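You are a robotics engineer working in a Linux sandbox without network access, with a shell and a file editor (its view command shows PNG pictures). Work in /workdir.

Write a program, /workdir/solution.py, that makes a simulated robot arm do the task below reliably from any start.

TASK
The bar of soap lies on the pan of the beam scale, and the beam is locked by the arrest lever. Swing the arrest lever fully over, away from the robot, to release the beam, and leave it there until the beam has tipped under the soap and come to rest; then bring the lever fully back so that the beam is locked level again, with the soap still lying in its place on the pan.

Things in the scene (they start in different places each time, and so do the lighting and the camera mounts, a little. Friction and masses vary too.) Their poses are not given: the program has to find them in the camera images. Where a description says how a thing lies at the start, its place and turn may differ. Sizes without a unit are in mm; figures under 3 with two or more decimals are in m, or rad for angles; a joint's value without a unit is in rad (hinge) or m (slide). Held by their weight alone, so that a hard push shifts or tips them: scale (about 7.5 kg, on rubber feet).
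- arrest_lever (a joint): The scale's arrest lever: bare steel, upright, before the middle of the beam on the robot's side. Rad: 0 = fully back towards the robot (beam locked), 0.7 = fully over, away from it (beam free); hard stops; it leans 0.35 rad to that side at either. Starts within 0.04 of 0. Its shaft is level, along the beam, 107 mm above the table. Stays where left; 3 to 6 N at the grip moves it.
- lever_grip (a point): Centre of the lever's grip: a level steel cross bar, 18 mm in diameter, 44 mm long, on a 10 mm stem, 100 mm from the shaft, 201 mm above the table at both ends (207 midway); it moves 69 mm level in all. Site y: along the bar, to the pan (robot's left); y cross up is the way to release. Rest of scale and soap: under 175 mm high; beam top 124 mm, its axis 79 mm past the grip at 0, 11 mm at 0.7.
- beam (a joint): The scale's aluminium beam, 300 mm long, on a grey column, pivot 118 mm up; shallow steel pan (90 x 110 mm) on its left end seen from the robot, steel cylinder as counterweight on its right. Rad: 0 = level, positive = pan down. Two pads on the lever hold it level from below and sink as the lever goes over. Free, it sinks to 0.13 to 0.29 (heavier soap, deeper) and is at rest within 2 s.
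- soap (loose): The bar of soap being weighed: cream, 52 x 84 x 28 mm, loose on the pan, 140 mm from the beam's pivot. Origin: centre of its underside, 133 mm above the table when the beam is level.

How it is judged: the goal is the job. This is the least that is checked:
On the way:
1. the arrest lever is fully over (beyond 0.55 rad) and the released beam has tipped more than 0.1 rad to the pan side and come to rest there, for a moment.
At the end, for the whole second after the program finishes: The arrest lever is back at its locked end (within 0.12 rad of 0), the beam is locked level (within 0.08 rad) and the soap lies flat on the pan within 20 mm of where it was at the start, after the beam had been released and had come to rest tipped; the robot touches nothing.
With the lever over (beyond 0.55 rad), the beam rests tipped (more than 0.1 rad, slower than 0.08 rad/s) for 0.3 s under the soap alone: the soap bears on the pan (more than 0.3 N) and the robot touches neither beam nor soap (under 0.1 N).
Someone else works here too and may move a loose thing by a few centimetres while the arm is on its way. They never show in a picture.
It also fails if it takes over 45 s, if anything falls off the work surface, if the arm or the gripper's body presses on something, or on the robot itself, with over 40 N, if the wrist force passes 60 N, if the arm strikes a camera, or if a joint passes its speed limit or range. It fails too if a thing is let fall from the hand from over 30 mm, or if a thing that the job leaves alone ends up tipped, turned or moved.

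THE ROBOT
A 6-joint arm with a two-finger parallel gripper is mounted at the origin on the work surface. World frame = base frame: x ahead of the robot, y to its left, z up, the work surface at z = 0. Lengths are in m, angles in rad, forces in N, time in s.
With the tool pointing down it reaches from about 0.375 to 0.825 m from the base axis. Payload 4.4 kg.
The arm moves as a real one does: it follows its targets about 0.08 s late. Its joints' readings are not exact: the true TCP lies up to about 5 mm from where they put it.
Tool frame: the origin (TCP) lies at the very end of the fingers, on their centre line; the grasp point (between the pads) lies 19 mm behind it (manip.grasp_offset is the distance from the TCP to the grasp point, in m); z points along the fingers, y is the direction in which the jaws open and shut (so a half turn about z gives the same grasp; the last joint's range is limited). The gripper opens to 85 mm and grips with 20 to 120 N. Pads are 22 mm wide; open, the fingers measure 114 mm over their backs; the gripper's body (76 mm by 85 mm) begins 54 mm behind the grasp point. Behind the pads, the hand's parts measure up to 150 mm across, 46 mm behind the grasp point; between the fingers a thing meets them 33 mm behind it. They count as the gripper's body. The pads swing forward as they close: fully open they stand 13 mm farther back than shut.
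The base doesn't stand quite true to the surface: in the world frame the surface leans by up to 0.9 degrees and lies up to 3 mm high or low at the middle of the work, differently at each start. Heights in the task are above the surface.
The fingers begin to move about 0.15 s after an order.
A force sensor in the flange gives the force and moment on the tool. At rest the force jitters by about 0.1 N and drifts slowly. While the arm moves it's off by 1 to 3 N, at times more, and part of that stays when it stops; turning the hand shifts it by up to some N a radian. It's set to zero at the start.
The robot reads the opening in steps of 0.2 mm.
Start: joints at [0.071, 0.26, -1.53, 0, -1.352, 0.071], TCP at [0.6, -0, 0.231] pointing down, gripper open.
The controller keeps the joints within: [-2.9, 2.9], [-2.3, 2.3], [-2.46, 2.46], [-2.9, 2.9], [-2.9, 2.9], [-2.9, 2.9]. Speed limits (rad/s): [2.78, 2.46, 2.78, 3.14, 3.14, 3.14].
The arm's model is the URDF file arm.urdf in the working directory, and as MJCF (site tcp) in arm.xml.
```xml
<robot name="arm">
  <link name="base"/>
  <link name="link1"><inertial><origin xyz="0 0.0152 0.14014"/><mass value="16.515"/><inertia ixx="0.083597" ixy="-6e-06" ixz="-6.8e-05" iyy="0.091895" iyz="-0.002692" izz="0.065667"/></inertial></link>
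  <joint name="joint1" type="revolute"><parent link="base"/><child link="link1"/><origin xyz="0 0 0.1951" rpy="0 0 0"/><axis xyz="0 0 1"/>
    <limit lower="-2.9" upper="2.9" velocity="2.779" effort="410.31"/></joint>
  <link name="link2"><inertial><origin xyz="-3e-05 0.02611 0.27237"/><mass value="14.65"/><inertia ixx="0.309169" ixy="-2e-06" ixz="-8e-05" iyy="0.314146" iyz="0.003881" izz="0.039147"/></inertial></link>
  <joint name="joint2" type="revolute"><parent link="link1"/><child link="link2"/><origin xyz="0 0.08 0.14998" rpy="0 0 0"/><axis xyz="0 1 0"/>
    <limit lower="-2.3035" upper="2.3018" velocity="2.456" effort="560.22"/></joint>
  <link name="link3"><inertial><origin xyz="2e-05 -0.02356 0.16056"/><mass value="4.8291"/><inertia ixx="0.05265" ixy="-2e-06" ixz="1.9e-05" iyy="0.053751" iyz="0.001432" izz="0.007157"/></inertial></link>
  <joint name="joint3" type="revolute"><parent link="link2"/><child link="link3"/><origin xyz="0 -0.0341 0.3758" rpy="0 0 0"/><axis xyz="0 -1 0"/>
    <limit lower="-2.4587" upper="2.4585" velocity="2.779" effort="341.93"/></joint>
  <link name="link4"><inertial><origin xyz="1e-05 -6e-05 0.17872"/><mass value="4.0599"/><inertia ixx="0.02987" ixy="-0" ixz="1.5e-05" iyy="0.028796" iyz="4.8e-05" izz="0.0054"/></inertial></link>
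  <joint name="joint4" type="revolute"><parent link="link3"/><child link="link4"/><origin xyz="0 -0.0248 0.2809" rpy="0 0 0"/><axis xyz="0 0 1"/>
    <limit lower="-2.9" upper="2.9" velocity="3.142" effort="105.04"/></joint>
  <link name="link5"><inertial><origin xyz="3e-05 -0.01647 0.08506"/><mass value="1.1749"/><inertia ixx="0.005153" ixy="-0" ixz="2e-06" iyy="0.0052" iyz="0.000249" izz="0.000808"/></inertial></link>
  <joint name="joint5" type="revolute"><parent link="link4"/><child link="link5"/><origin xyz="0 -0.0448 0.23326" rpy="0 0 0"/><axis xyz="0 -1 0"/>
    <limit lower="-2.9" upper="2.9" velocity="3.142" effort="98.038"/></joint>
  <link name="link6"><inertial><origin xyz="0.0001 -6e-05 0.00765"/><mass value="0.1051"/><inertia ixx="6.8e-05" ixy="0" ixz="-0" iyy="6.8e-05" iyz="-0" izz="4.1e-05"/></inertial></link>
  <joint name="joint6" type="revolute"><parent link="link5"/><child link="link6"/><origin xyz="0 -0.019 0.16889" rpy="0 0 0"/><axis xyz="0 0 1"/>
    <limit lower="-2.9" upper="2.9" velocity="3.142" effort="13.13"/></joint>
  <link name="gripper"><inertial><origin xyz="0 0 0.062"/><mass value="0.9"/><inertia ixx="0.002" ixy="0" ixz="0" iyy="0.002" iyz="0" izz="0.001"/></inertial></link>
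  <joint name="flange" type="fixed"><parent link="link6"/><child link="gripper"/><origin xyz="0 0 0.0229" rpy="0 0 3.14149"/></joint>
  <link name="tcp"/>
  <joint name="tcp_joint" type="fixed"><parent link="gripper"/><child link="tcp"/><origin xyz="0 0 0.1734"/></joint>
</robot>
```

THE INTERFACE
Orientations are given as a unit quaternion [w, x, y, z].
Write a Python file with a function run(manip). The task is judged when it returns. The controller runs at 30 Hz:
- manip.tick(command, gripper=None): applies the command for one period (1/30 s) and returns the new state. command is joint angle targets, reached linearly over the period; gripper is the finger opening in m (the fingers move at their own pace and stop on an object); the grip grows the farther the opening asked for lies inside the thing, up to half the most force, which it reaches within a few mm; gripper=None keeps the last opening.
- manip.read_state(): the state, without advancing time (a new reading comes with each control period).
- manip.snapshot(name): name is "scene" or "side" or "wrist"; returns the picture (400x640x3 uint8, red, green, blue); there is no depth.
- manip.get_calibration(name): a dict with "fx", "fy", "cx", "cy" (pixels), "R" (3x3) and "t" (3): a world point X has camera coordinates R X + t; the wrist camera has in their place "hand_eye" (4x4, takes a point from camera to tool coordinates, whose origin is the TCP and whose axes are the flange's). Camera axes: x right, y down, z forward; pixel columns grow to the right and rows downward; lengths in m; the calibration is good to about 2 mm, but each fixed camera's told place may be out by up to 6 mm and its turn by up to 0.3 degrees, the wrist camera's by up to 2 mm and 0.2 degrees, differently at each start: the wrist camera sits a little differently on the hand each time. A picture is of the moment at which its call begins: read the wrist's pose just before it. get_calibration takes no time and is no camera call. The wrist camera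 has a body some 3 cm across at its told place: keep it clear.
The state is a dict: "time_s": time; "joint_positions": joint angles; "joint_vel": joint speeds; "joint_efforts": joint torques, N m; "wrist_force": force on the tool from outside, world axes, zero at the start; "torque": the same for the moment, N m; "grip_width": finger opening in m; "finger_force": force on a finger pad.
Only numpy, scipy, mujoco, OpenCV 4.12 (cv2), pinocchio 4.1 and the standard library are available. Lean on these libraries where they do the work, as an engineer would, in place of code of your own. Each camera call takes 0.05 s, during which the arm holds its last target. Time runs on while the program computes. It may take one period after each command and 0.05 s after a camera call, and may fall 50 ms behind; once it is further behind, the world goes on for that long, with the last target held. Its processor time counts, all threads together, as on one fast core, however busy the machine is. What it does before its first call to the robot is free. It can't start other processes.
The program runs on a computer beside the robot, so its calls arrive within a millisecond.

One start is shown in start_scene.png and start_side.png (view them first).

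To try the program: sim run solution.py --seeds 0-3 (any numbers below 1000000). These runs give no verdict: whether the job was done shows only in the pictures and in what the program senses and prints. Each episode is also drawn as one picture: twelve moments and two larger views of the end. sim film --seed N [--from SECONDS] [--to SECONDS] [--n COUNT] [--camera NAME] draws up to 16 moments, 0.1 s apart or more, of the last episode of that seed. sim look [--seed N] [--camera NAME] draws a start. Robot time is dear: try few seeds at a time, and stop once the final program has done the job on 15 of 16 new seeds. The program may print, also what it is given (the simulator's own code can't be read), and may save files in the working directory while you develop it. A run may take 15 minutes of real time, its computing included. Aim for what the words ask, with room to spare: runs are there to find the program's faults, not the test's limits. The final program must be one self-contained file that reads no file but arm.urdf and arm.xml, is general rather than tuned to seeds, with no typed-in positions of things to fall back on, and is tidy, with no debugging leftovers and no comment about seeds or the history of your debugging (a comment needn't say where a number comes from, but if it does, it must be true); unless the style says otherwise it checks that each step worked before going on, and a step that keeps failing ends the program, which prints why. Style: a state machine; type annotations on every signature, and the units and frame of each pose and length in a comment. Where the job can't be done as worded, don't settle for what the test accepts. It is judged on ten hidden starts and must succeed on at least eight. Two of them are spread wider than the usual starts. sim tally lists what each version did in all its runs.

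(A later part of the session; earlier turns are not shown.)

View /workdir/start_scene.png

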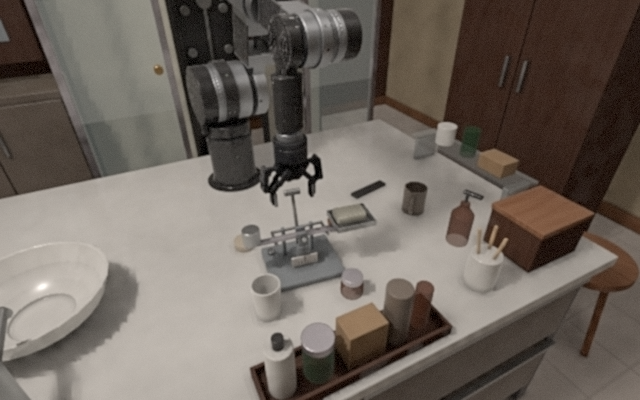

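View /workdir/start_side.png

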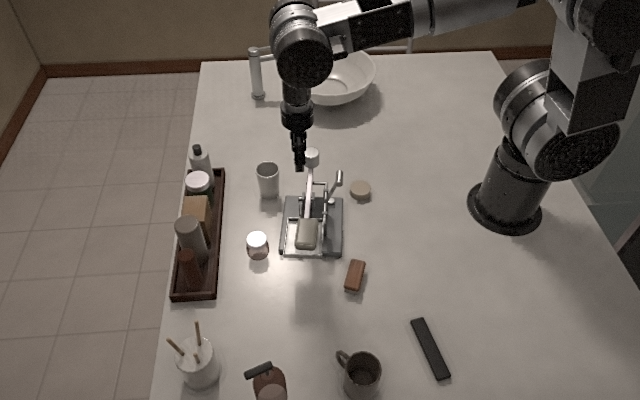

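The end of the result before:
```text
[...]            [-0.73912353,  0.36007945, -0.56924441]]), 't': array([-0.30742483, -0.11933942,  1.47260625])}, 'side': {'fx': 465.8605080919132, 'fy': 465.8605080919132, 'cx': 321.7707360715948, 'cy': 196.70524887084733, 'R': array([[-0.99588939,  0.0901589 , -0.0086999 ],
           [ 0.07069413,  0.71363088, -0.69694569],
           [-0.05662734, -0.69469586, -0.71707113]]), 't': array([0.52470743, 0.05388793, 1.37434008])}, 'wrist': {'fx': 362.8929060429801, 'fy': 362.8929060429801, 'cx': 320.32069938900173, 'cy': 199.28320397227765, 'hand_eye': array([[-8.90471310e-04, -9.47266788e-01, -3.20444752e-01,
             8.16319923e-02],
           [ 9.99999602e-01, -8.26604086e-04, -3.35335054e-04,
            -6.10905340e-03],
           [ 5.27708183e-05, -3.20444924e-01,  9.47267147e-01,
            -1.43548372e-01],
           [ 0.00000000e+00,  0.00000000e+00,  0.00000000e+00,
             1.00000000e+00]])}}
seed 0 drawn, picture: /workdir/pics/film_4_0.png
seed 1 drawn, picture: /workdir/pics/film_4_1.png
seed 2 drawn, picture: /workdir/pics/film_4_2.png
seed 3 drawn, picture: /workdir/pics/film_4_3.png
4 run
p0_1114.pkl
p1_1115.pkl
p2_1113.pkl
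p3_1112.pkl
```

```bash
cd /workdir; cat > dev/sheet.py <<'E'
import pickle,glob,cv2,numpy as np
for k,f in enumerate(sorted(glob.glob('dev/data/p*.pkl'))):
    o=pickle.load(open(f,'rb')); S=o['shots']
    ims=[S[i][2] for i in (3,4,7,8,5,6)]
    cv2.imwrite(f'dev/s{k}.png',np.vstack([np.hstack(ims[i:i+2]) for i in (0,2,4)])[...,::-1])
E
python3 dev/sheet.py
```

View /workdir/dev/s0.png

View /workdir/dev/s1.png

View /workdir/dev/s2.png

View /workdir/dev/s3.png

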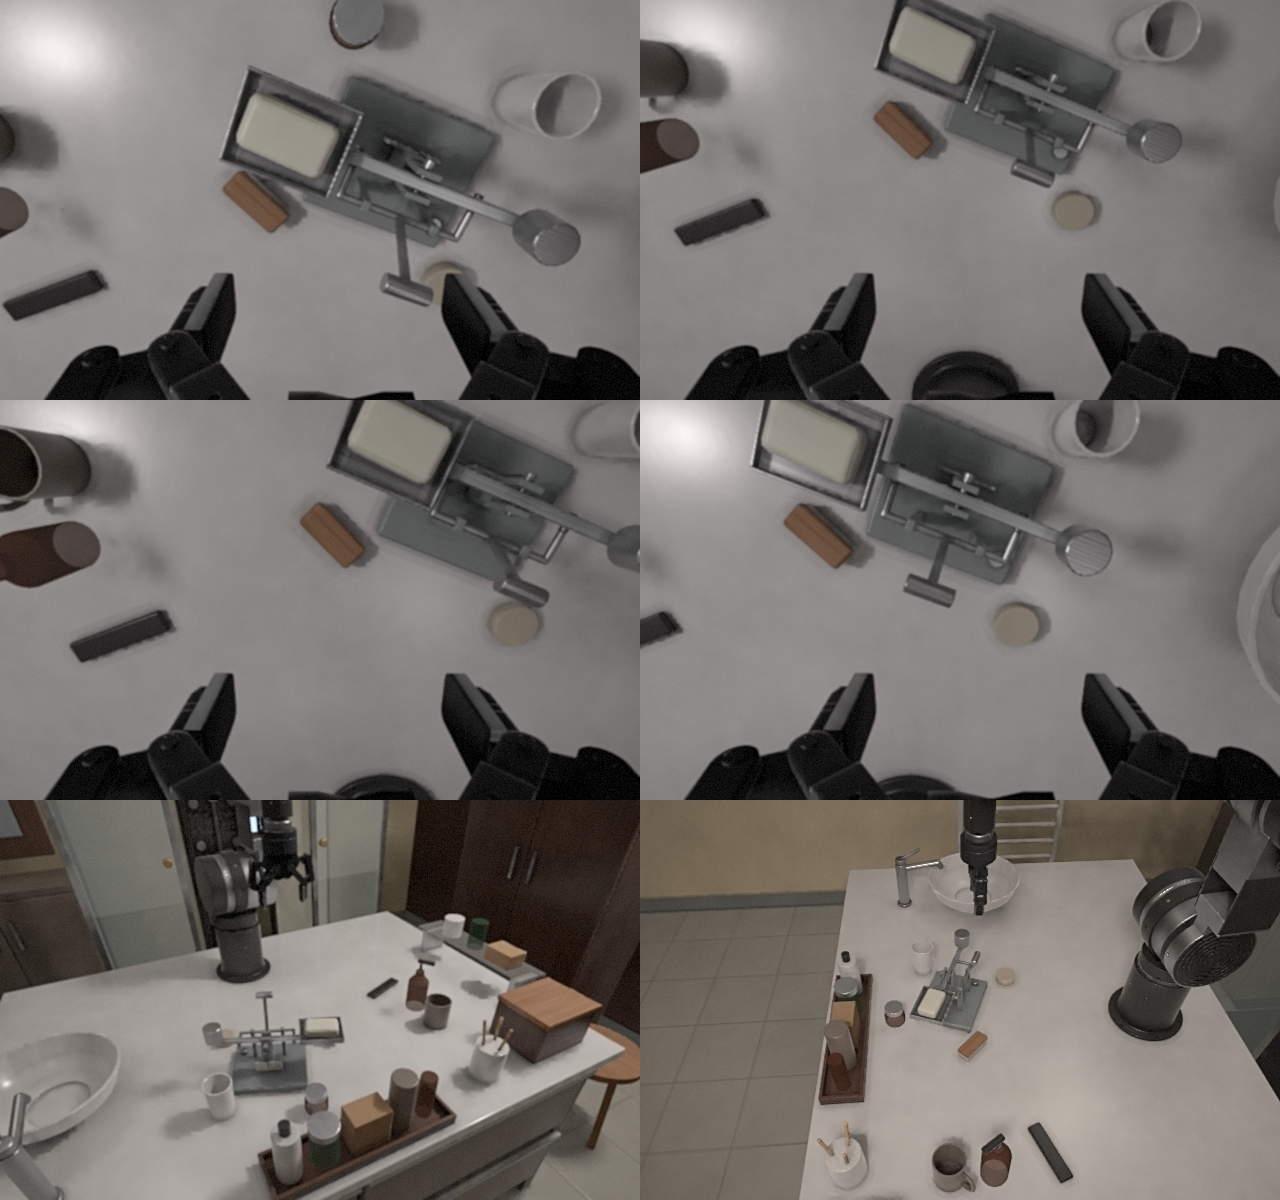

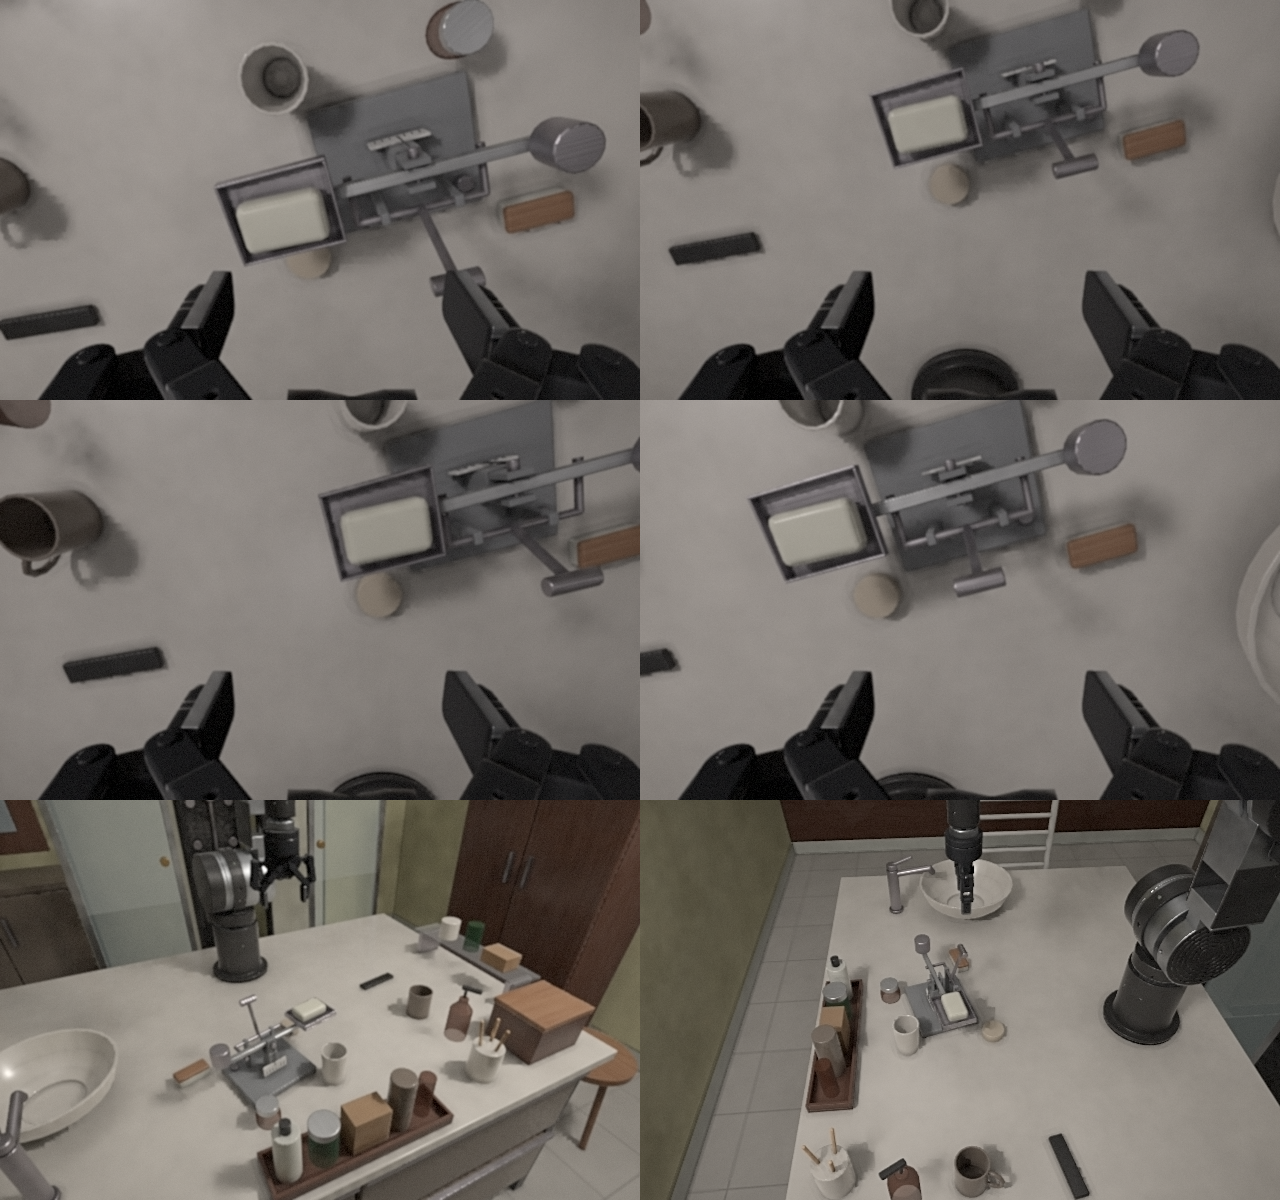

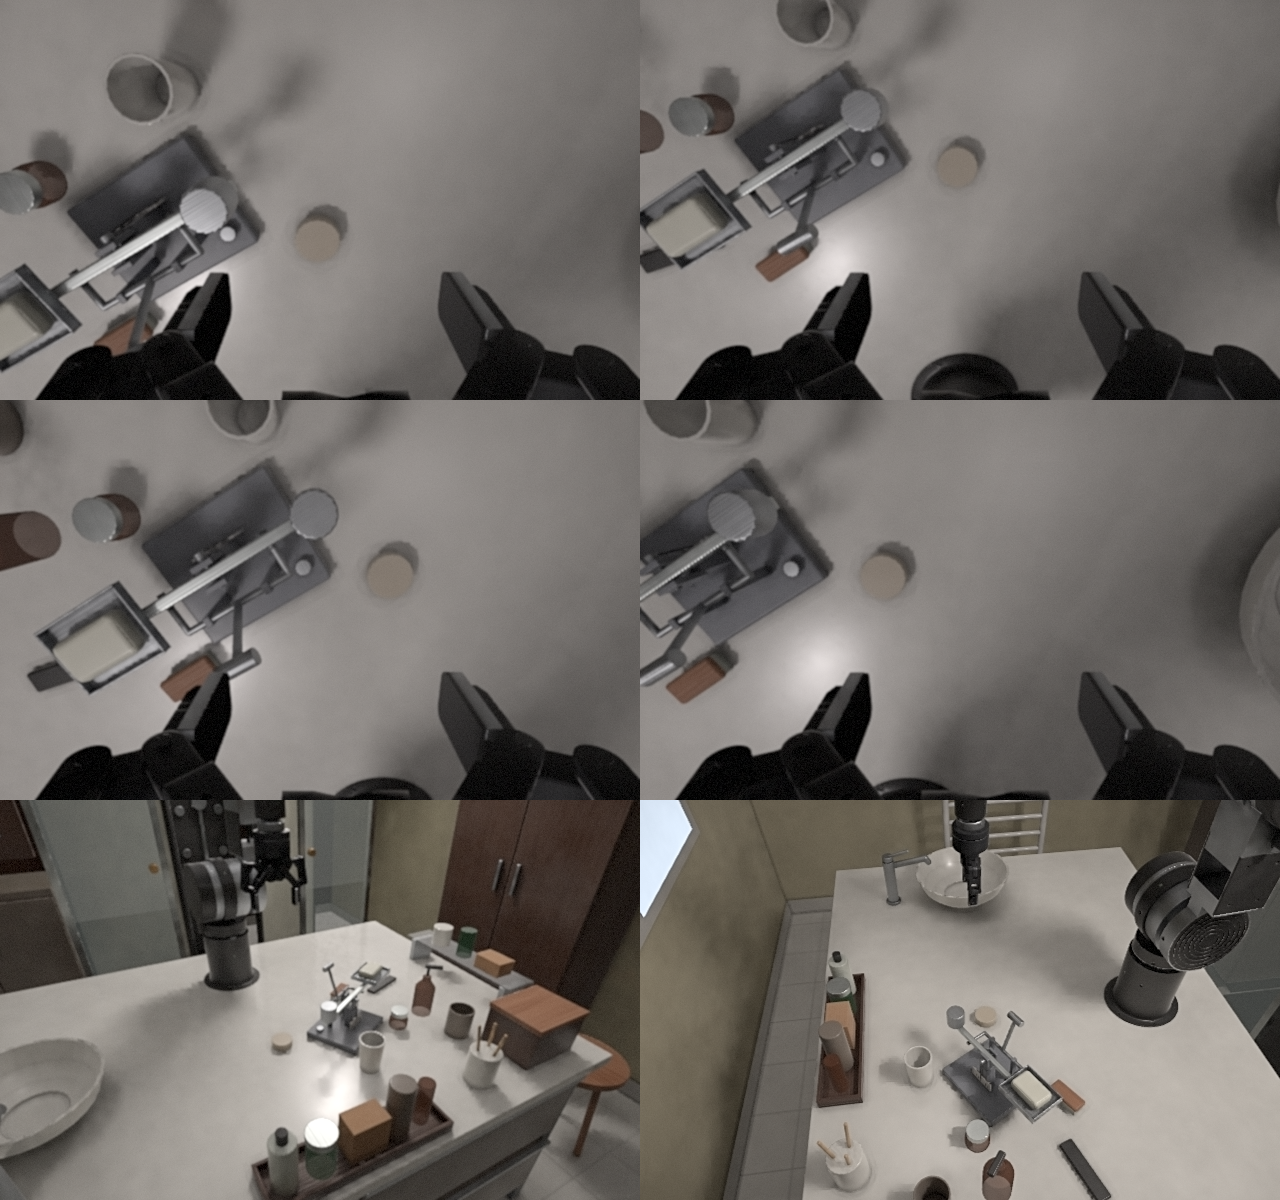

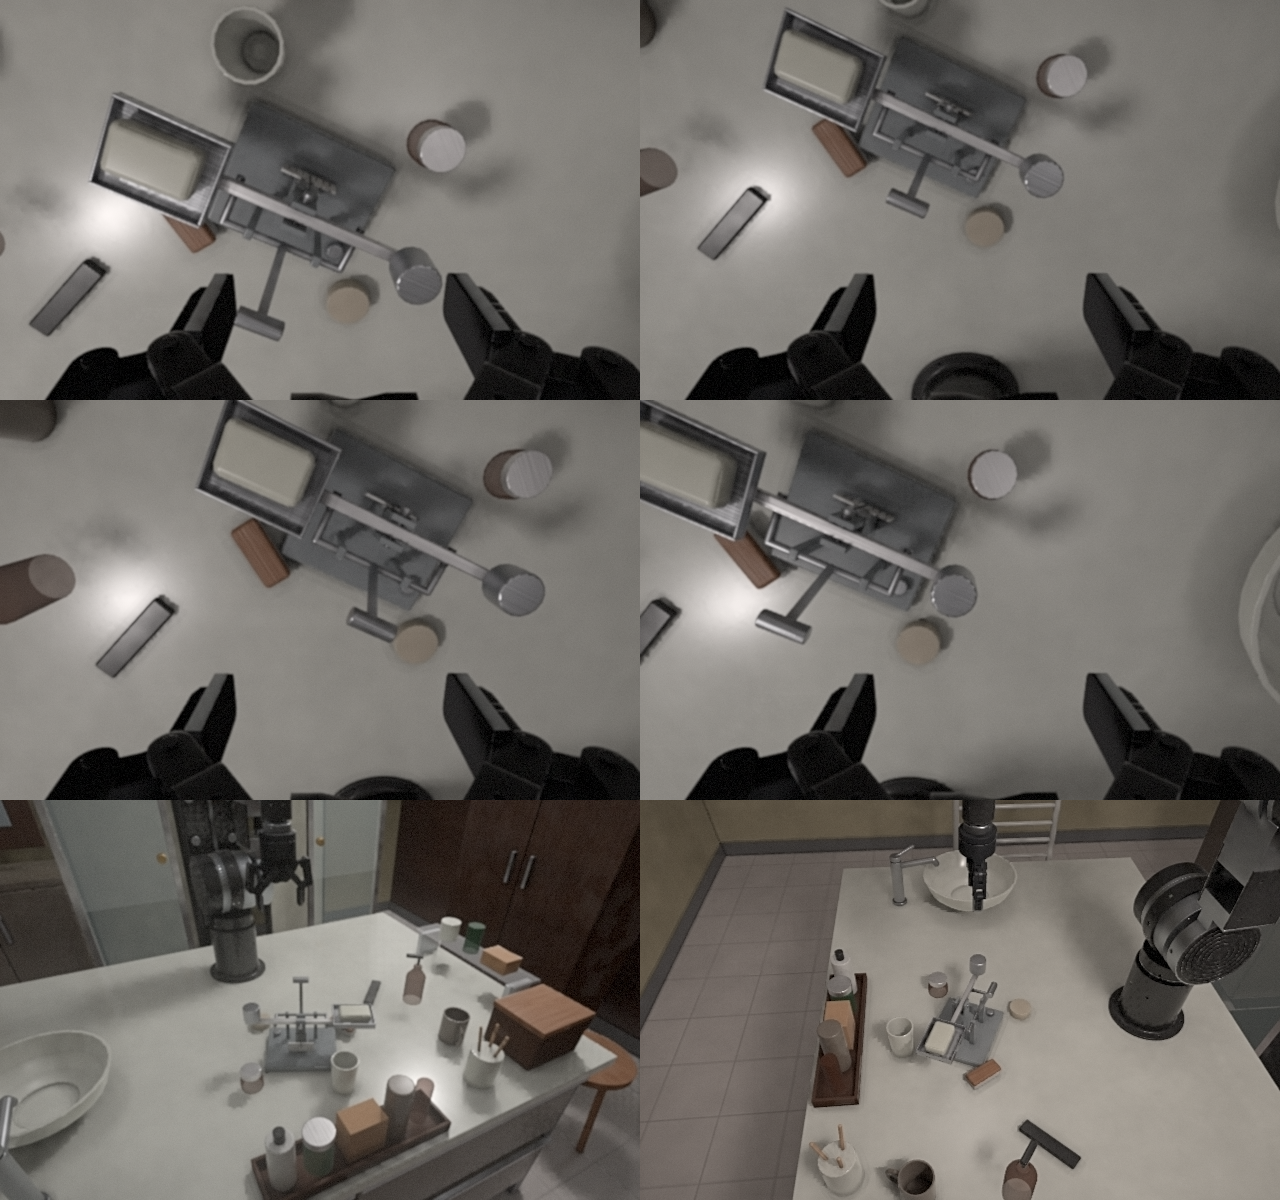

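```bash
cd /workdir; cat > dev/common.py <<'E'
import pickle,glob,cv2,numpy as np
def load(k):
    o=pickle.load(open(sorted(glob.glob('dev/data/p*.pkl'))[k],'rb')); V=[]
    for n,T,im in o['shots']:
        c=o['cal'][n]; K=np.array([[c['fx'],0,c['cx']],[0,c['fy'],c['cy']],[0,0,1]])
        E=np.linalg.inv(T@c['hand_eye'])[:3] if n=='wrist' else np.c_[c['R'],c['t']]
        V.append((K@E,im,n))
    return V
def tri(Ps,uv):
    A=np.vstack([[u*P[2]-P[0],v*P[2]-P[1]] for P,(u,v) in zip(Ps,uv)])
    return np.linalg.lstsq(A[:,:3],-A[:,3],rcond=None)[0]
def ortho(P,im,pose,z,s=0.0004,xr=(-.12,.12),yr=(-.22,.22)):
    x,y,a=pose; c,sn=np.cos(a),np.sin(a)
    T=np.array([[c,-sn,0,x],[sn,c,0,y],[0,0,1,0],[0,0,0,1]])
    A=np.array([[0,-s,xr[1]],[-s,0,yr[1]],[0,0,z],[0,0,1]])
    return cv2.warpPerspective(im,P@T@A,(int((yr[1]-yr[0])/s),int((xr[1]-xr[0])/s)),flags=cv2.INTER_CUBIC|cv2.WARP_INVERSE_MAP)
E
cat > dev/m.py <<'E'
from common import *
np.set_printoptions(precision=4,suppress=True)
V=load(1); Ps=[V[i][0] for i in(3,4,7,8)]
F={'panFL':[(216,185),(231,96),(320,96),(110,99)],'panFR':[(326,156),(324,70),(437,68),(218,66)],
'panNL':[(244,265),(252,167),(340,180),(145,180)],'panNR':[(346,240),(341,144),(446,157),(247,157)],
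'cw':[(574,146),(533,54),None,(458,47)],'grip':[(458,281),(435,165),(573,180),(340,181)],
'baseFR':[(467,71),(449,10),None,None],'baseFL':[(306,109),(309,43),(385,45),(223,42)],'baseNL':[None,(335,162),(420,177),(268,171)],'baseNR':[None,(467,129),None,(404,138)]}
X={}
for n,l in F.items():
    X[n]=tri([P for P,u in zip(Ps,l) if u],[u for u in l if u])
d=(X['panFL']+X['panNL'])/2-X['cw']; a=np.arctan2(-d[0],d[1]); R=np.array([[np.cos(a),-np.sin(a),0],[np.sin(a),np.cos(a),0],[0,0,1]])
o=X['grip']+R@[.079,0,-X['grip'][2]]; print(o,a)
for n in X: print(n,R.T@(X[n]-o))
ims=[ortho(V[i][0],V[i][1],(o[0],o[1],a),z) for i,z in((3,.143),(8,.124),(3,.02))]
cv2.imwrite('dev/o.png',cv2.convertScaleAbs(np.vstack(ims)[...,::-1],alpha=1.4))
E
PYTHONPATH=dev python3 dev/m.py
```

View /workdir/dev/o.png

```text
Traceback (most recent call last):
  File "/workdir/dev/m.py", line 1, in <module>
    from common import *
  File "/workdir/dev/common.py", line 1, in <module>
    import pickle,glob,cv2,numpy as np
ModuleNotFoundError: No module named 'cv2'
```

```text
The path /workdir/dev/o.png does not exist. Please provide a valid path.
```

```bash
cd /workdir; python3 dev/m.py
```

View /workdir/dev/o.png

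```text
[ 0.5916 -0.0918  0.    ] 0.2605866347453149
panFL [0.0419 0.1951 0.138 ]
panFR [0.0413 0.0843 0.1417]
panNL [-0.0433  0.1959  0.1416]
panNR [-0.0464  0.0868  0.1389]
cw [-0.0007 -0.1293  0.1568]
grip [-0.079   0.      0.2001]
baseFR [ 0.0735 -0.1024  0.0069]
baseFL [0.0793 0.0994 0.0071]
baseNL [-0.09    0.0962  0.039 ]
baseNR [-0.0855 -0.0857  0.0602]
```

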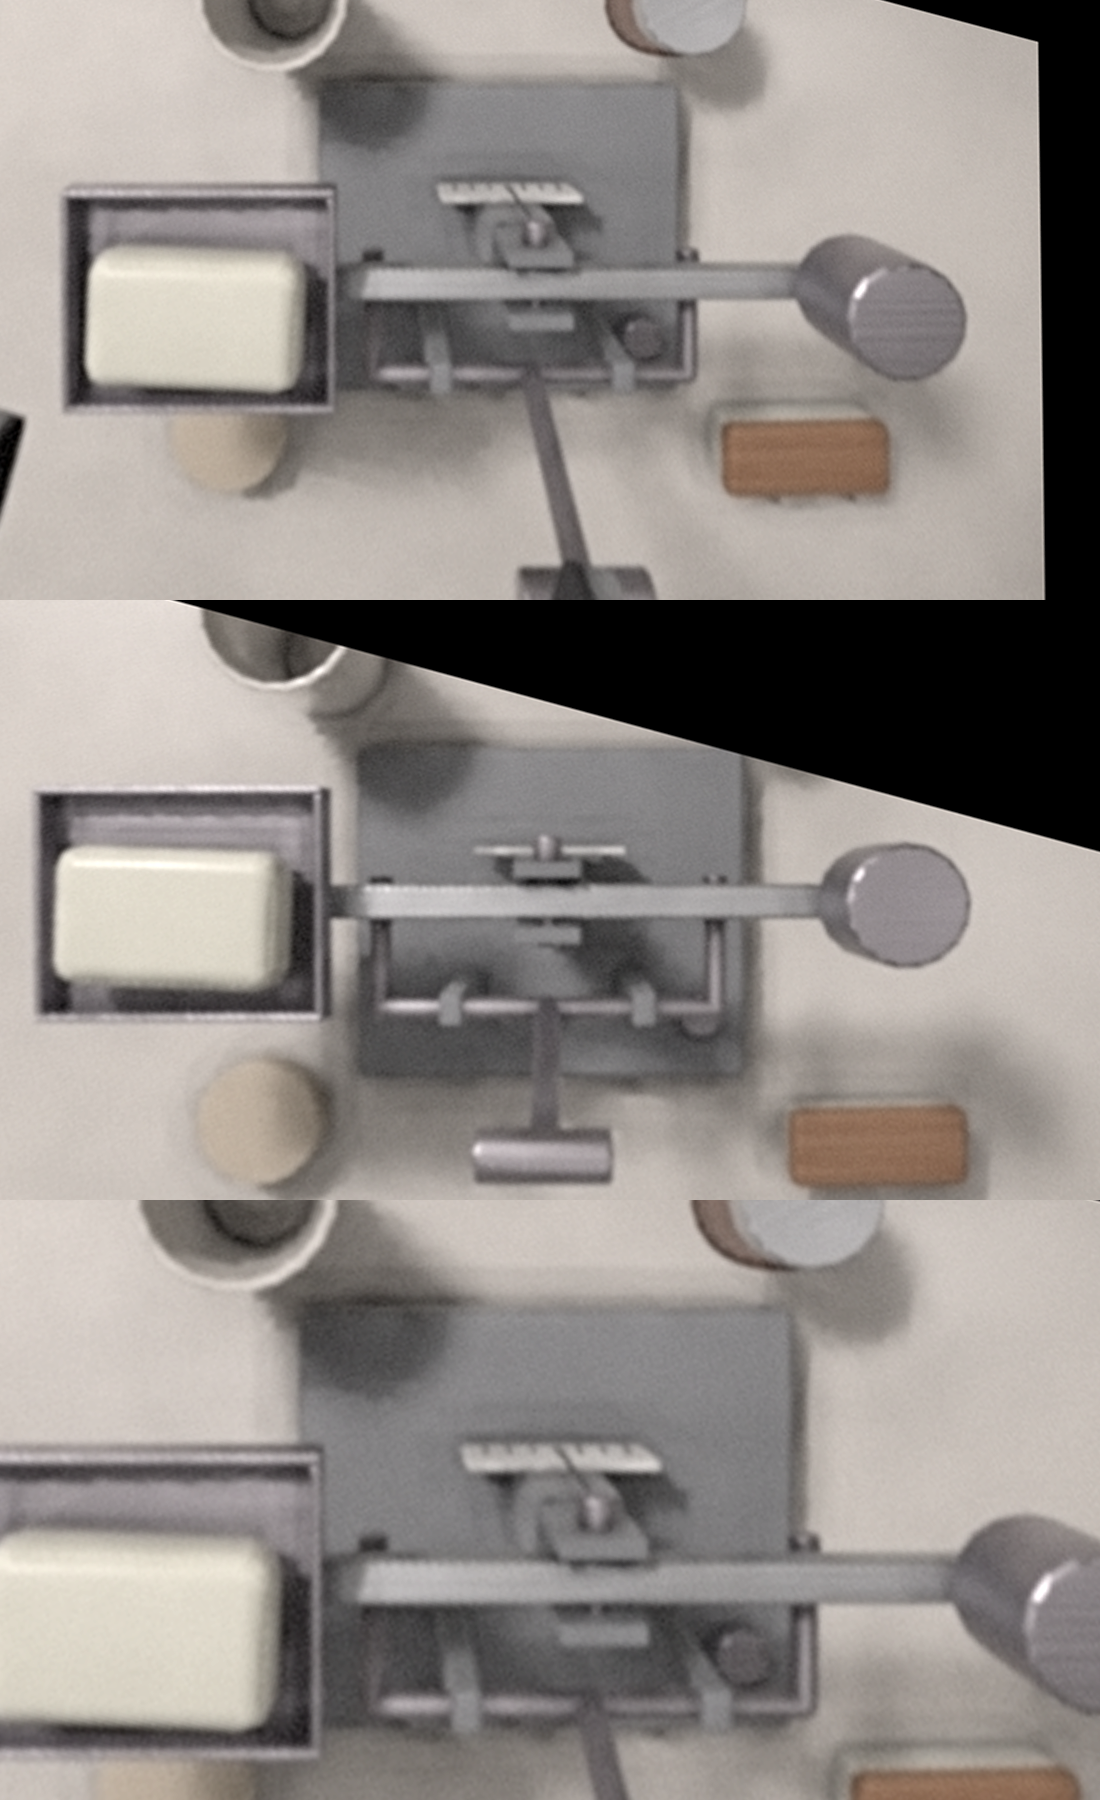

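```bash
cd /workdir; cat > dev/vision.py <<'E'
from __future__ import annotations

from dataclasses import astuple, dataclass, replace
from enum import Enum, auto
from typing import Any, Callable

import cv2
import mujoco
import numpy as np
from scipy.ndimage import map_coordinates
from scipy.optimize import least_squares
from scipy.spatial.transform import Rotation

Array = np.ndarray

# The scale, in m, in the scale frame: origin on the table under the beam's pivot,
# x the way to release, y along the beam towards the pan, z up.
SHAFT = np.array([-0.045, 0.0, 0.107])
LEVER_LENGTH, GRIP_RADIUS, GRIP_HALF_LENGTH, STEM_RADIUS = 0.100, 0.009, 0.022, 0.005
PIVOT = np.array([0.0, 0.0, 0.118])
BEAM_TOP, BEAM_HALF_WIDTH = 0.124, 0.006
PAN_Y, PAN_HALF_X, PAN_HALF_Y, PAN_RIM = 0.140, 0.045, 0.055, 0.141
WEIGHT_Y, WEIGHT_RADIUS, WEIGHT_TOP = -0.130, 0.022, 0.160
BASE_NEAR, BASE_FAR, BASE_HALF_Y, BASE_TOP = -0.085, 0.075, 0.100, 0.018
SOAP_TOP = 0.161
LEVER_BACK, LEVER_OVER, LEVER_UPRIGHT = 0.0, 0.7, 0.35  # lever angles, rad
EDGE_STEP = 0.004  # spacing of the model's edge points, m


@dataclass(frozen=True)
class Scale:
    """Where the scale stands and how its joints are set."""
    x: float  # origin of the scale frame, m, world
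    y: float
    z: float
    yaw: float  # rad, about world z
    lever: float = 0.0  # rad
    beam: float = 0.0  # rad, positive = pan down

    def rotation(self) -> Array:
        """Axes of the scale frame in the world (3x3)."""
        c, s = np.cos(self.yaw), np.sin(self.yaw)
        return np.array([[c, -s, 0.0], [s, c, 0.0], [0.0, 0.0, 1.0]])

    def to_world(self, points: Array) -> Array:
        """Scale frame to world, m."""
        return points @ self.rotation().T + [self.x, self.y, self.z]

    def from_world(self, points: Array) -> Array:
        """World to scale frame, m."""
        return (points - [self.x, self.y, self.z]) @ self.rotation()

    def on_beam(self, points: Array) -> Array:
        """Where points of the level beam go when it tips (m, scale frame)."""
        c, s = np.cos(self.beam), np.sin(self.beam)
        return (points - PIVOT) @ np.array([[1.0, 0.0, 0.0], [0.0, c, -s], [0.0, s, c]]) + PIVOT


def grip_centre(lever: float) -> Array:
    """Centre of the lever's grip (m, scale frame) at a lever angle (rad)."""
    lean = lever - LEVER_UPRIGHT
    return SHAFT + LEVER_LENGTH * np.array([np.sin(lean), 0.0, np.cos(lean)])


# An outline is an array (n, 2, 3) of short segments, m.

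def polyline(points: Array) -> Array:
    """The outline through the points (m, any frame)."""
    return np.stack([points[:-1], points[1:]], axis=1)


def line(start: Any, end: Any) -> Array:
    """The outline of a straight edge (m, any frame)."""
    count = round(float(np.linalg.norm(np.subtract(end, start))) / EDGE_STEP)
    return polyline(np.linspace(start, end, count + 1))


def rectangle(x0: float, x1: float, y0: float, y1: float, z: float) -> Array:
    """The outline of a level rectangle (m, scale frame)."""
    corners = [(x0, y0, z), (x1, y0, z), (x1, y1, z), (x0, y1, z)]
    return np.concatenate([line(corners[i - 1], corners[i]) for i in range(4)])


def cylinder_sides(start: Array, end: Array, radius: float, eye: Array) -> Array:
    """The two straight silhouette edges of a cylinder seen from eye (m, all in one frame)."""
    side = np.cross(end - start, eye - start)
    side *= radius / np.linalg.norm(side)
    axis = line(start, end)
    return np.concatenate([axis + side, axis - side])


def level_beam_outline() -> Array:
    """Pan rim, top edges of the beam and top of the counterweight (m, scale frame)."""
    turn = np.linspace(0.0, 2 * np.pi, 37)
    circle = np.c_[np.cos(turn), np.sin(turn), np.zeros_like(turn)]
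    return np.concatenate([
        rectangle(-PAN_HALF_X, PAN_HALF_X, PAN_Y - PAN_HALF_Y, PAN_Y + PAN_HALF_Y, PAN_RIM),
        *(line((x, -0.096, BEAM_TOP), (x, 0.064, BEAM_TOP)) for x in (-BEAM_HALF_WIDTH, BEAM_HALF_WIDTH)),
        polyline(WEIGHT_RADIUS * circle + [0.0, WEIGHT_Y, WEIGHT_TOP])])


BEAM_OUTLINE = level_beam_outline()
BASE_OUTLINE = rectangle(BASE_NEAR, BASE_FAR, -BASE_HALF_Y, BASE_HALF_Y, BASE_TOP)


def beam_outline(scale: Scale, view: View) -> Array:
    """The edges that move with the beam (m, world)."""
    return scale.to_world(scale.on_beam(BEAM_OUTLINE))


def lever_outline(scale: Scale, view: View) -> Array:
    """The silhouette of the lever's grip and stem in a view (m, world)."""
    eye, grip = scale.from_world(view.eye), grip_centre(scale.lever)
    half = np.array([0.0, GRIP_HALF_LENGTH, 0.0])
    stem = grip - SHAFT
    return scale.to_world(np.concatenate([
        cylinder_sides(grip - half, grip + half, GRIP_RADIUS, eye),
        cylinder_sides(SHAFT + 0.2 * stem, SHAFT + 0.8 * stem, STEM_RADIUS, eye)]))


def scale_outline(scale: Scale, view: View) -> Array:
    """The edges of beam and lever together (m, world)."""
    return np.concatenate([beam_outline(scale, view), lever_outline(scale, view)])


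def log_gradient(image: Array) -> Array:
    """Gradient (h, w, 2) of the log brightness, per pixel; it changes little with the lighting."""
    grey = cv2.GaussianBlur(image.astype(np.float32).mean(axis=2), (0, 0), 0.8)
    level = np.log(grey + 20.0)
    return np.dstack([cv2.Sobel(level, cv2.CV_32F, 1, 0), cv2.Sobel(level, cv2.CV_32F, 0, 1)]) / 8


def direction_field(gradient: Array, faint: float) -> Array:
    """Edge direction as (cos, sin) of twice its angle, fading out below the gradient `faint`."""
    gx, gy = gradient[..., 0], gradient[..., 1]
    return np.dstack([gx * gx - gy * gy, 2 * gx * gy]) / (gx * gx + gy * gy + faint ** 2)[..., None]


def doubled(normals: Array) -> Array:
    """(cos, sin) of twice the angle of unit vectors (n, 2)."""
    return np.c_[normals[:, 0] ** 2 - normals[:, 1] ** 2, 2 * normals[:, 0] * normals[:, 1]]


def centres_and_normals(segments: Array) -> tuple[Array, Array]:
    """Midpoints and unit normals of plane segments (n, 2, 2)."""
    along = segments[:, 1] - segments[:, 0]
    along = along / np.linalg.norm(along, axis=1, keepdims=True)
    return segments.mean(axis=1), along[:, ::-1] * [1.0, -1.0]


def sample(field: Array, pixels: Array) -> Array:
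    """Bilinear samples of a field (h, w, c) at pixels (..., 2); zero outside it."""
    where = [pixels[..., 1], pixels[..., 0]]
    return np.stack([map_coordinates(field[..., c], where, order=1) for c in range(field.shape[2])], axis=-1)


class View:
    """A wrist picture, taken with the gripper open, and its geometry."""

    def __init__(self, image: Array, calibration: dict[str, Any], tcp: Array) -> None:
        """tcp: pose of the tool when the picture was taken (4x4, m, world)."""
        intrinsics = np.array([[calibration["fx"], 0.0, calibration["cx"]],
                               [0.0, calibration["fy"], calibration["cy"]], [0.0, 0.0, 1.0]])
        camera = tcp @ calibration["hand_eye"]
        self.image = image
        self.eye = camera[:3, 3]  # m, world
        self.projection = intrinsics @ np.linalg.inv(camera)[:3]
        self.clear = np.ones(image.shape[:2], np.float32)  # 0 where the hand hides the scene
        for sign in (-1, 1):
            finger = [(calibration["cx"] + sign * column, row) for column, row in FINGER_PIXELS]
            cv2.fillPoly(self.clear, [np.int32(finger)], 0.0)
        self.gradient = log_gradient(image) * self.clear[..., None]

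    def project(self, points: Array) -> Array:
        """Pixels (..., 2) of points (..., 3; m, world)."""
        rays = points @ self.projection[:, :3].T + self.projection[:, 3]
        return rays[..., :2] / rays[..., 2:]

    def rectify(self, layer: Array, plane: Array, size: tuple[int, int]) -> Array:
        """Resample a picture layer on a plane; plane (3x3) takes (column, row, 1) to m, world."""
        homography = self.projection @ np.vstack([plane, [0.0, 0.0, 1.0]])
        return cv2.warpPerspective(layer, homography, size, flags=cv2.INTER_LINEAR | cv2.WARP_INVERSE_MAP)

    def find_edges(self, outline: Array, reach: int) -> tuple[Array, Array, Array, Array]:
        """Look `reach` pixels to both sides of an outline (m, world) for edges that run along it.

        Returns, for each segment, the edge's pixel, its normal, whether there is one
        and whether the segment is in sight.
        """
        centres, normals = centres_and_normals(self.project(outline))
        offsets = np.arange(-reach, reach + 0.1, 0.25)
        gradient = sample(self.gradient, centres[:, None] + offsets[:, None] * normals[:, None])
        across = np.abs(np.einsum("nkc,nc->nk", gradient, normals))
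        peak = (across > np.roll(across, 1, axis=1)) & (across >= np.roll(across, -1, axis=1))
        peak[:, [0, -1]] = False
        peak &= (across > FAINT_EDGE) & (across > 0.9 * np.linalg.norm(gradient, axis=2))
        best = np.argmax(peak * np.sqrt(across) * np.exp(-(offsets / reach) ** 2), axis=1)
        in_sight = sample(self.clear[..., None], centres)[:, 0] > 0.99
        return centres + offsets[best, None] * normals, normals, peak.any(axis=1) & in_sight, in_sight


# What each half of the open hand hides in a wrist picture: (columns from the centre, row).
FINGER_PIXELS = [(78, 264), (135, 264), (200, 325), (330, 335), (330, 400), (0, 400), (0, 385), (72, 385), (108, 340)]
FAINT_EDGE = 0.012  # weakest gradient of log brightness that counts as an edge, per pixel
Outline = Callable[[Scale, View], Array]


def search_scale(views: list[View]) -> Scale:
    """Try every place and turn of the locked scale within the arm's reach; return the best match."""
    cell, margin = 0.003, 75  # m; cells
    corner, shape = np.array([0.36, -0.39]), (260, 160)  # m, world x and y; rows (y), columns (x)
    size = (shape[1] + 2 * margin, shape[0] + 2 * margin)
    grip = grip_centre(LEVER_BACK)
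    bar = rectangle(grip[0] - GRIP_RADIUS, grip[0] + GRIP_RADIUS, -GRIP_HALF_LENGTH, GRIP_HALF_LENGTH, grip[2])
    model = np.concatenate([BEAM_OUTLINE[::2], BASE_OUTLINE[::3], bar])
    heights = model[:, 0, 2].round(3)
    fields = {}
    for height in np.unique(heights):
        plane = np.array([[cell / 2, 0.0, corner[0] - margin * cell],
                          [0.0, cell / 2, corner[1] - margin * cell], [0.0, 0.0, height]])
        fine = (2 * size[0], 2 * size[1])
        total = sum(direction_field(log_gradient(view.rectify(view.image, plane, fine)), 0.03)
                    * (view.rectify(cv2.erode(view.clear, np.ones((7, 7)), borderValue=0), plane, fine) > 0.99)[..., None]
                    for view in views)
        fields[height] = cv2.split(cv2.pyrDown(total))
    best_score, best = -np.inf, Scale(0.0, 0.0, 0.0, 0.0)
    for yaw in np.radians(np.arange(-80.0, 80.1, 2.0)):
        centres, normals = centres_and_normals(Scale(0.0, 0.0, 0.0, yaw).to_world(model)[..., :2])
        score = np.zeros(shape, np.float32)
        for (column, row), weights, height in zip(np.rint(centres / cell).astype(int) + margin, doubled(normals), heights):
            for field, weight in zip(fields[height], weights):
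                cv2.scaleAdd(field[row:row + shape[0], column:column + shape[1]], weight, score, score)
        _, top, _, place = cv2.minMaxLoc(score)
        if top > best_score:
            best_score, best = top, Scale(*(corner + cell * np.array(place)), 0.0, yaw)
    return best


def support(scale: Scale, views: list[View], outline: Outline) -> float:
    """The share of an outline's visible part that lies on edges in the views."""
    found = [view.find_edges(outline(scale, view), 2)[2:] for view in views]
    hits, visible = (np.concatenate(column).sum() for column in zip(*found))
    return hits / max(visible, 20)


def scan_joint(scale: Scale, views: list[View], joint: str, angles: Array, outline: Outline) -> Scale:
    """Set one joint of the scale to the angle (rad) whose outline best matches the views."""
    fields = [cv2.GaussianBlur(direction_field(view.gradient, 0.04), (0, 0), 1.0) for view in views]

    def match(candidate: Scale) -> float:
        total = 0.0
        for view, field in zip(views, fields):
            centres, normals = centres_and_normals(view.project(outline(candidate, view)))
            total += np.sum(sample(field, centres) * doubled(normals))
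        return total

    return max((replace(scale, **{joint: angle}) for angle in angles), key=match)


def refine_scale(scale: Scale, views: list[View]) -> Scale:
    """Pull the model onto the nearest edges in the views."""
    start = np.array(astuple(scale))
    leash = np.array([0.01, 0.01, 0.003, 0.05, 0.05, 0.02])  # m and rad that cost as much as a pixel
    for reach in (7, 5, 3, 3):
        edges = [view.find_edges(scale_outline(scale, view), reach) for view in views]

        def misfit(values: Array) -> Array:
            """Distances of the model from the edges, pixels."""
            parts = [(values - start) / leash]
            for view, (pixels, normals, found, _) in zip(views, edges):
                centres = view.project(scale_outline(Scale(*values), view).mean(axis=1))
                parts.append(np.sum((centres - pixels) * normals, axis=1)[found])
            return np.concatenate(parts)

        fit = least_squares(misfit, astuple(scale), loss="soft_l1", f_scale=reach / 4, x_scale=leash, max_nfev=6)
        scale = Scale(*fit.x)
    return scale
E
cat > dev/t.py <<'E'
import sys,time,pickle,glob; from vision import *
import vision
np.set_printoptions(precision=4,suppress=True,linewidth=200)
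def draw(s,v,base=True):
    im=cv2.resize(cv2.convertScaleAbs(v.image[...,::-1],alpha=1.3),None,fx=2,fy=2,interpolation=cv2.INTER_CUBIC)
    o=scale_outline(s,v)
    if base:o=np.concatenate([o,s.to_world(BASE_OUTLINE)])
    for p,f in zip(v.project(o.mean(1)),v.find_edges(o,2)[2]): cv2.circle(im,tuple(np.int32((p*2+.5)*16)),16,(0,255,0) if f else (0,0,255),-1,cv2.LINE_AA,4)
    return im
if __name__=='__main__':
  out=[];allv=[]
  for f in sorted(glob.glob('dev/data/p*.pkl')):
    o=pickle.load(open(f,'rb')); V=[View(o['shots'][i][2],o['cal']['wrist'],o['shots'][i][1]) for i in(3,4,7,8)]
    t=time.process_time(); s=search_scale(V[:2]); t1=time.process_time(); r=refine_scale(s,V); t2=time.process_time()
    print(np.array(astuple(s)),np.array(astuple(r)),t1-t,t2-t1,support(r,V,beam_outline),support(r,V,lever_outline))
    for v in V: print('    ',np.array(astuple(search_scale([v])))[[0,1,3]],np.array(astuple(refine_scale(s,[v])))-astuple(r))
    out.append(draw(r,V[2] if len(out)==2 else V[0])[:700]); allv.append((r,V))
  cv2.imwrite('dev/o.png',np.vstack([np.hstack([out[0][:,300:],out[1][:,300:]]),np.hstack([out[2][:,:980],out[3][:,:980]])]))
  pickle.dump(allv,open('dev/fits.pkl','wb'))
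E
python3 dev/t.py
```

View /workdir/dev/o.png

```text
[ 0.579 -0.099  0.    -0.384  0.     0.   ] [ 0.5788 -0.0971 -0.0021 -0.3768  0.015   0.0422] 0.6501350269999999 0.16058414500000007 0.9146981627296588 0.8808290155440415
     [ 0.579 -0.099 -0.384] [-0.0002  0.0001 -0.0004  0.0017 -0.0023  0.004 ]
     [ 0.579 -0.096 -0.384] [ 0.0005  0.0004 -0.     -0.004   0.0029  0.0192]
     [ 0.579 -0.096 -0.384] [-0.0008 -0.0025 -0.004  -0.0169 -0.0036  0.0106]
     [ 0.579 -0.099 -0.384] [ 0.0009  0.001   0.0043 -0.001   0.0088 -0.0006]
[ 0.591  -0.09    0.      0.2793  0.      0.    ] [ 0.5912 -0.0909 -0.0009  0.2634 -0.0019  0.0619] 0.7340786789999996 0.1475794800000001 0.8426829268292683 0.8789473684210526
     [ 0.591  -0.093   0.2443] [-0.0001  0.0018  0.0018  0.018   0.0076  0.0172]
     [ 0.591  -0.09    0.2793] [-0.0005  0.0015  0.0008  0.0073  0.0062  0.0585]
     [ 0.591  -0.09    0.2793] [-0.0006 -0.0041 -0.0102  0.0159 -0.0311  0.0388]
     [ 0.591  -0.09    0.2793] [ 0.0001  0.0002  0.0037 -0.0085  0.0093 -0.0235]
[0.498  0.228  0.     0.5236 0.     0.    ] [0.4994 0.2257 0.0027 0.5411 0.0094 0.0038] 0.6243886180000002 0.1609547599999992 0.8446455505279035 0.84
     [0.498  0.228  0.5236] [-0.0004  0.0008 -0.0003 -0.0061 -0.0871 -0.0052]
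     [0.498  0.228  0.5236] [-0.001   0.0021 -0.0039  0.0031 -0.0094 -0.0135]
     [0.498  0.228  0.5236] [ 0.0013  0.0001 -0.0012 -0.0132 -0.0121 -0.0108]
     [0.498  0.228  0.5236] [-0.0013  0.0027 -0.0041  0.0023 -0.0009  0.0005]
[ 0.546   0.03    0.     -0.4189  0.      0.    ] [ 0.5465  0.0298  0.0043 -0.424   0.0193  0.046 ] 0.6588686309999989 0.13615062600000094 0.9057071960297767 0.9471153846153846
     [ 0.546   0.03   -0.4189] [ 0.0003 -0.0003 -0.0005 -0.0027 -0.0036 -0.0149]
     [ 0.546   0.03   -0.4189] [-0.0002  0.0001  0.0032  0.0069  0.0156  0.0253]
     [ 0.546   0.027  -0.4538] [ 0.0003  0.0005 -0.0003  0.0002  0.007   0.0209]
     [ 0.546   0.033  -0.4538] [ 0.0017 -0.0028  0.011   0.0248  0.0423  0.0755]
```

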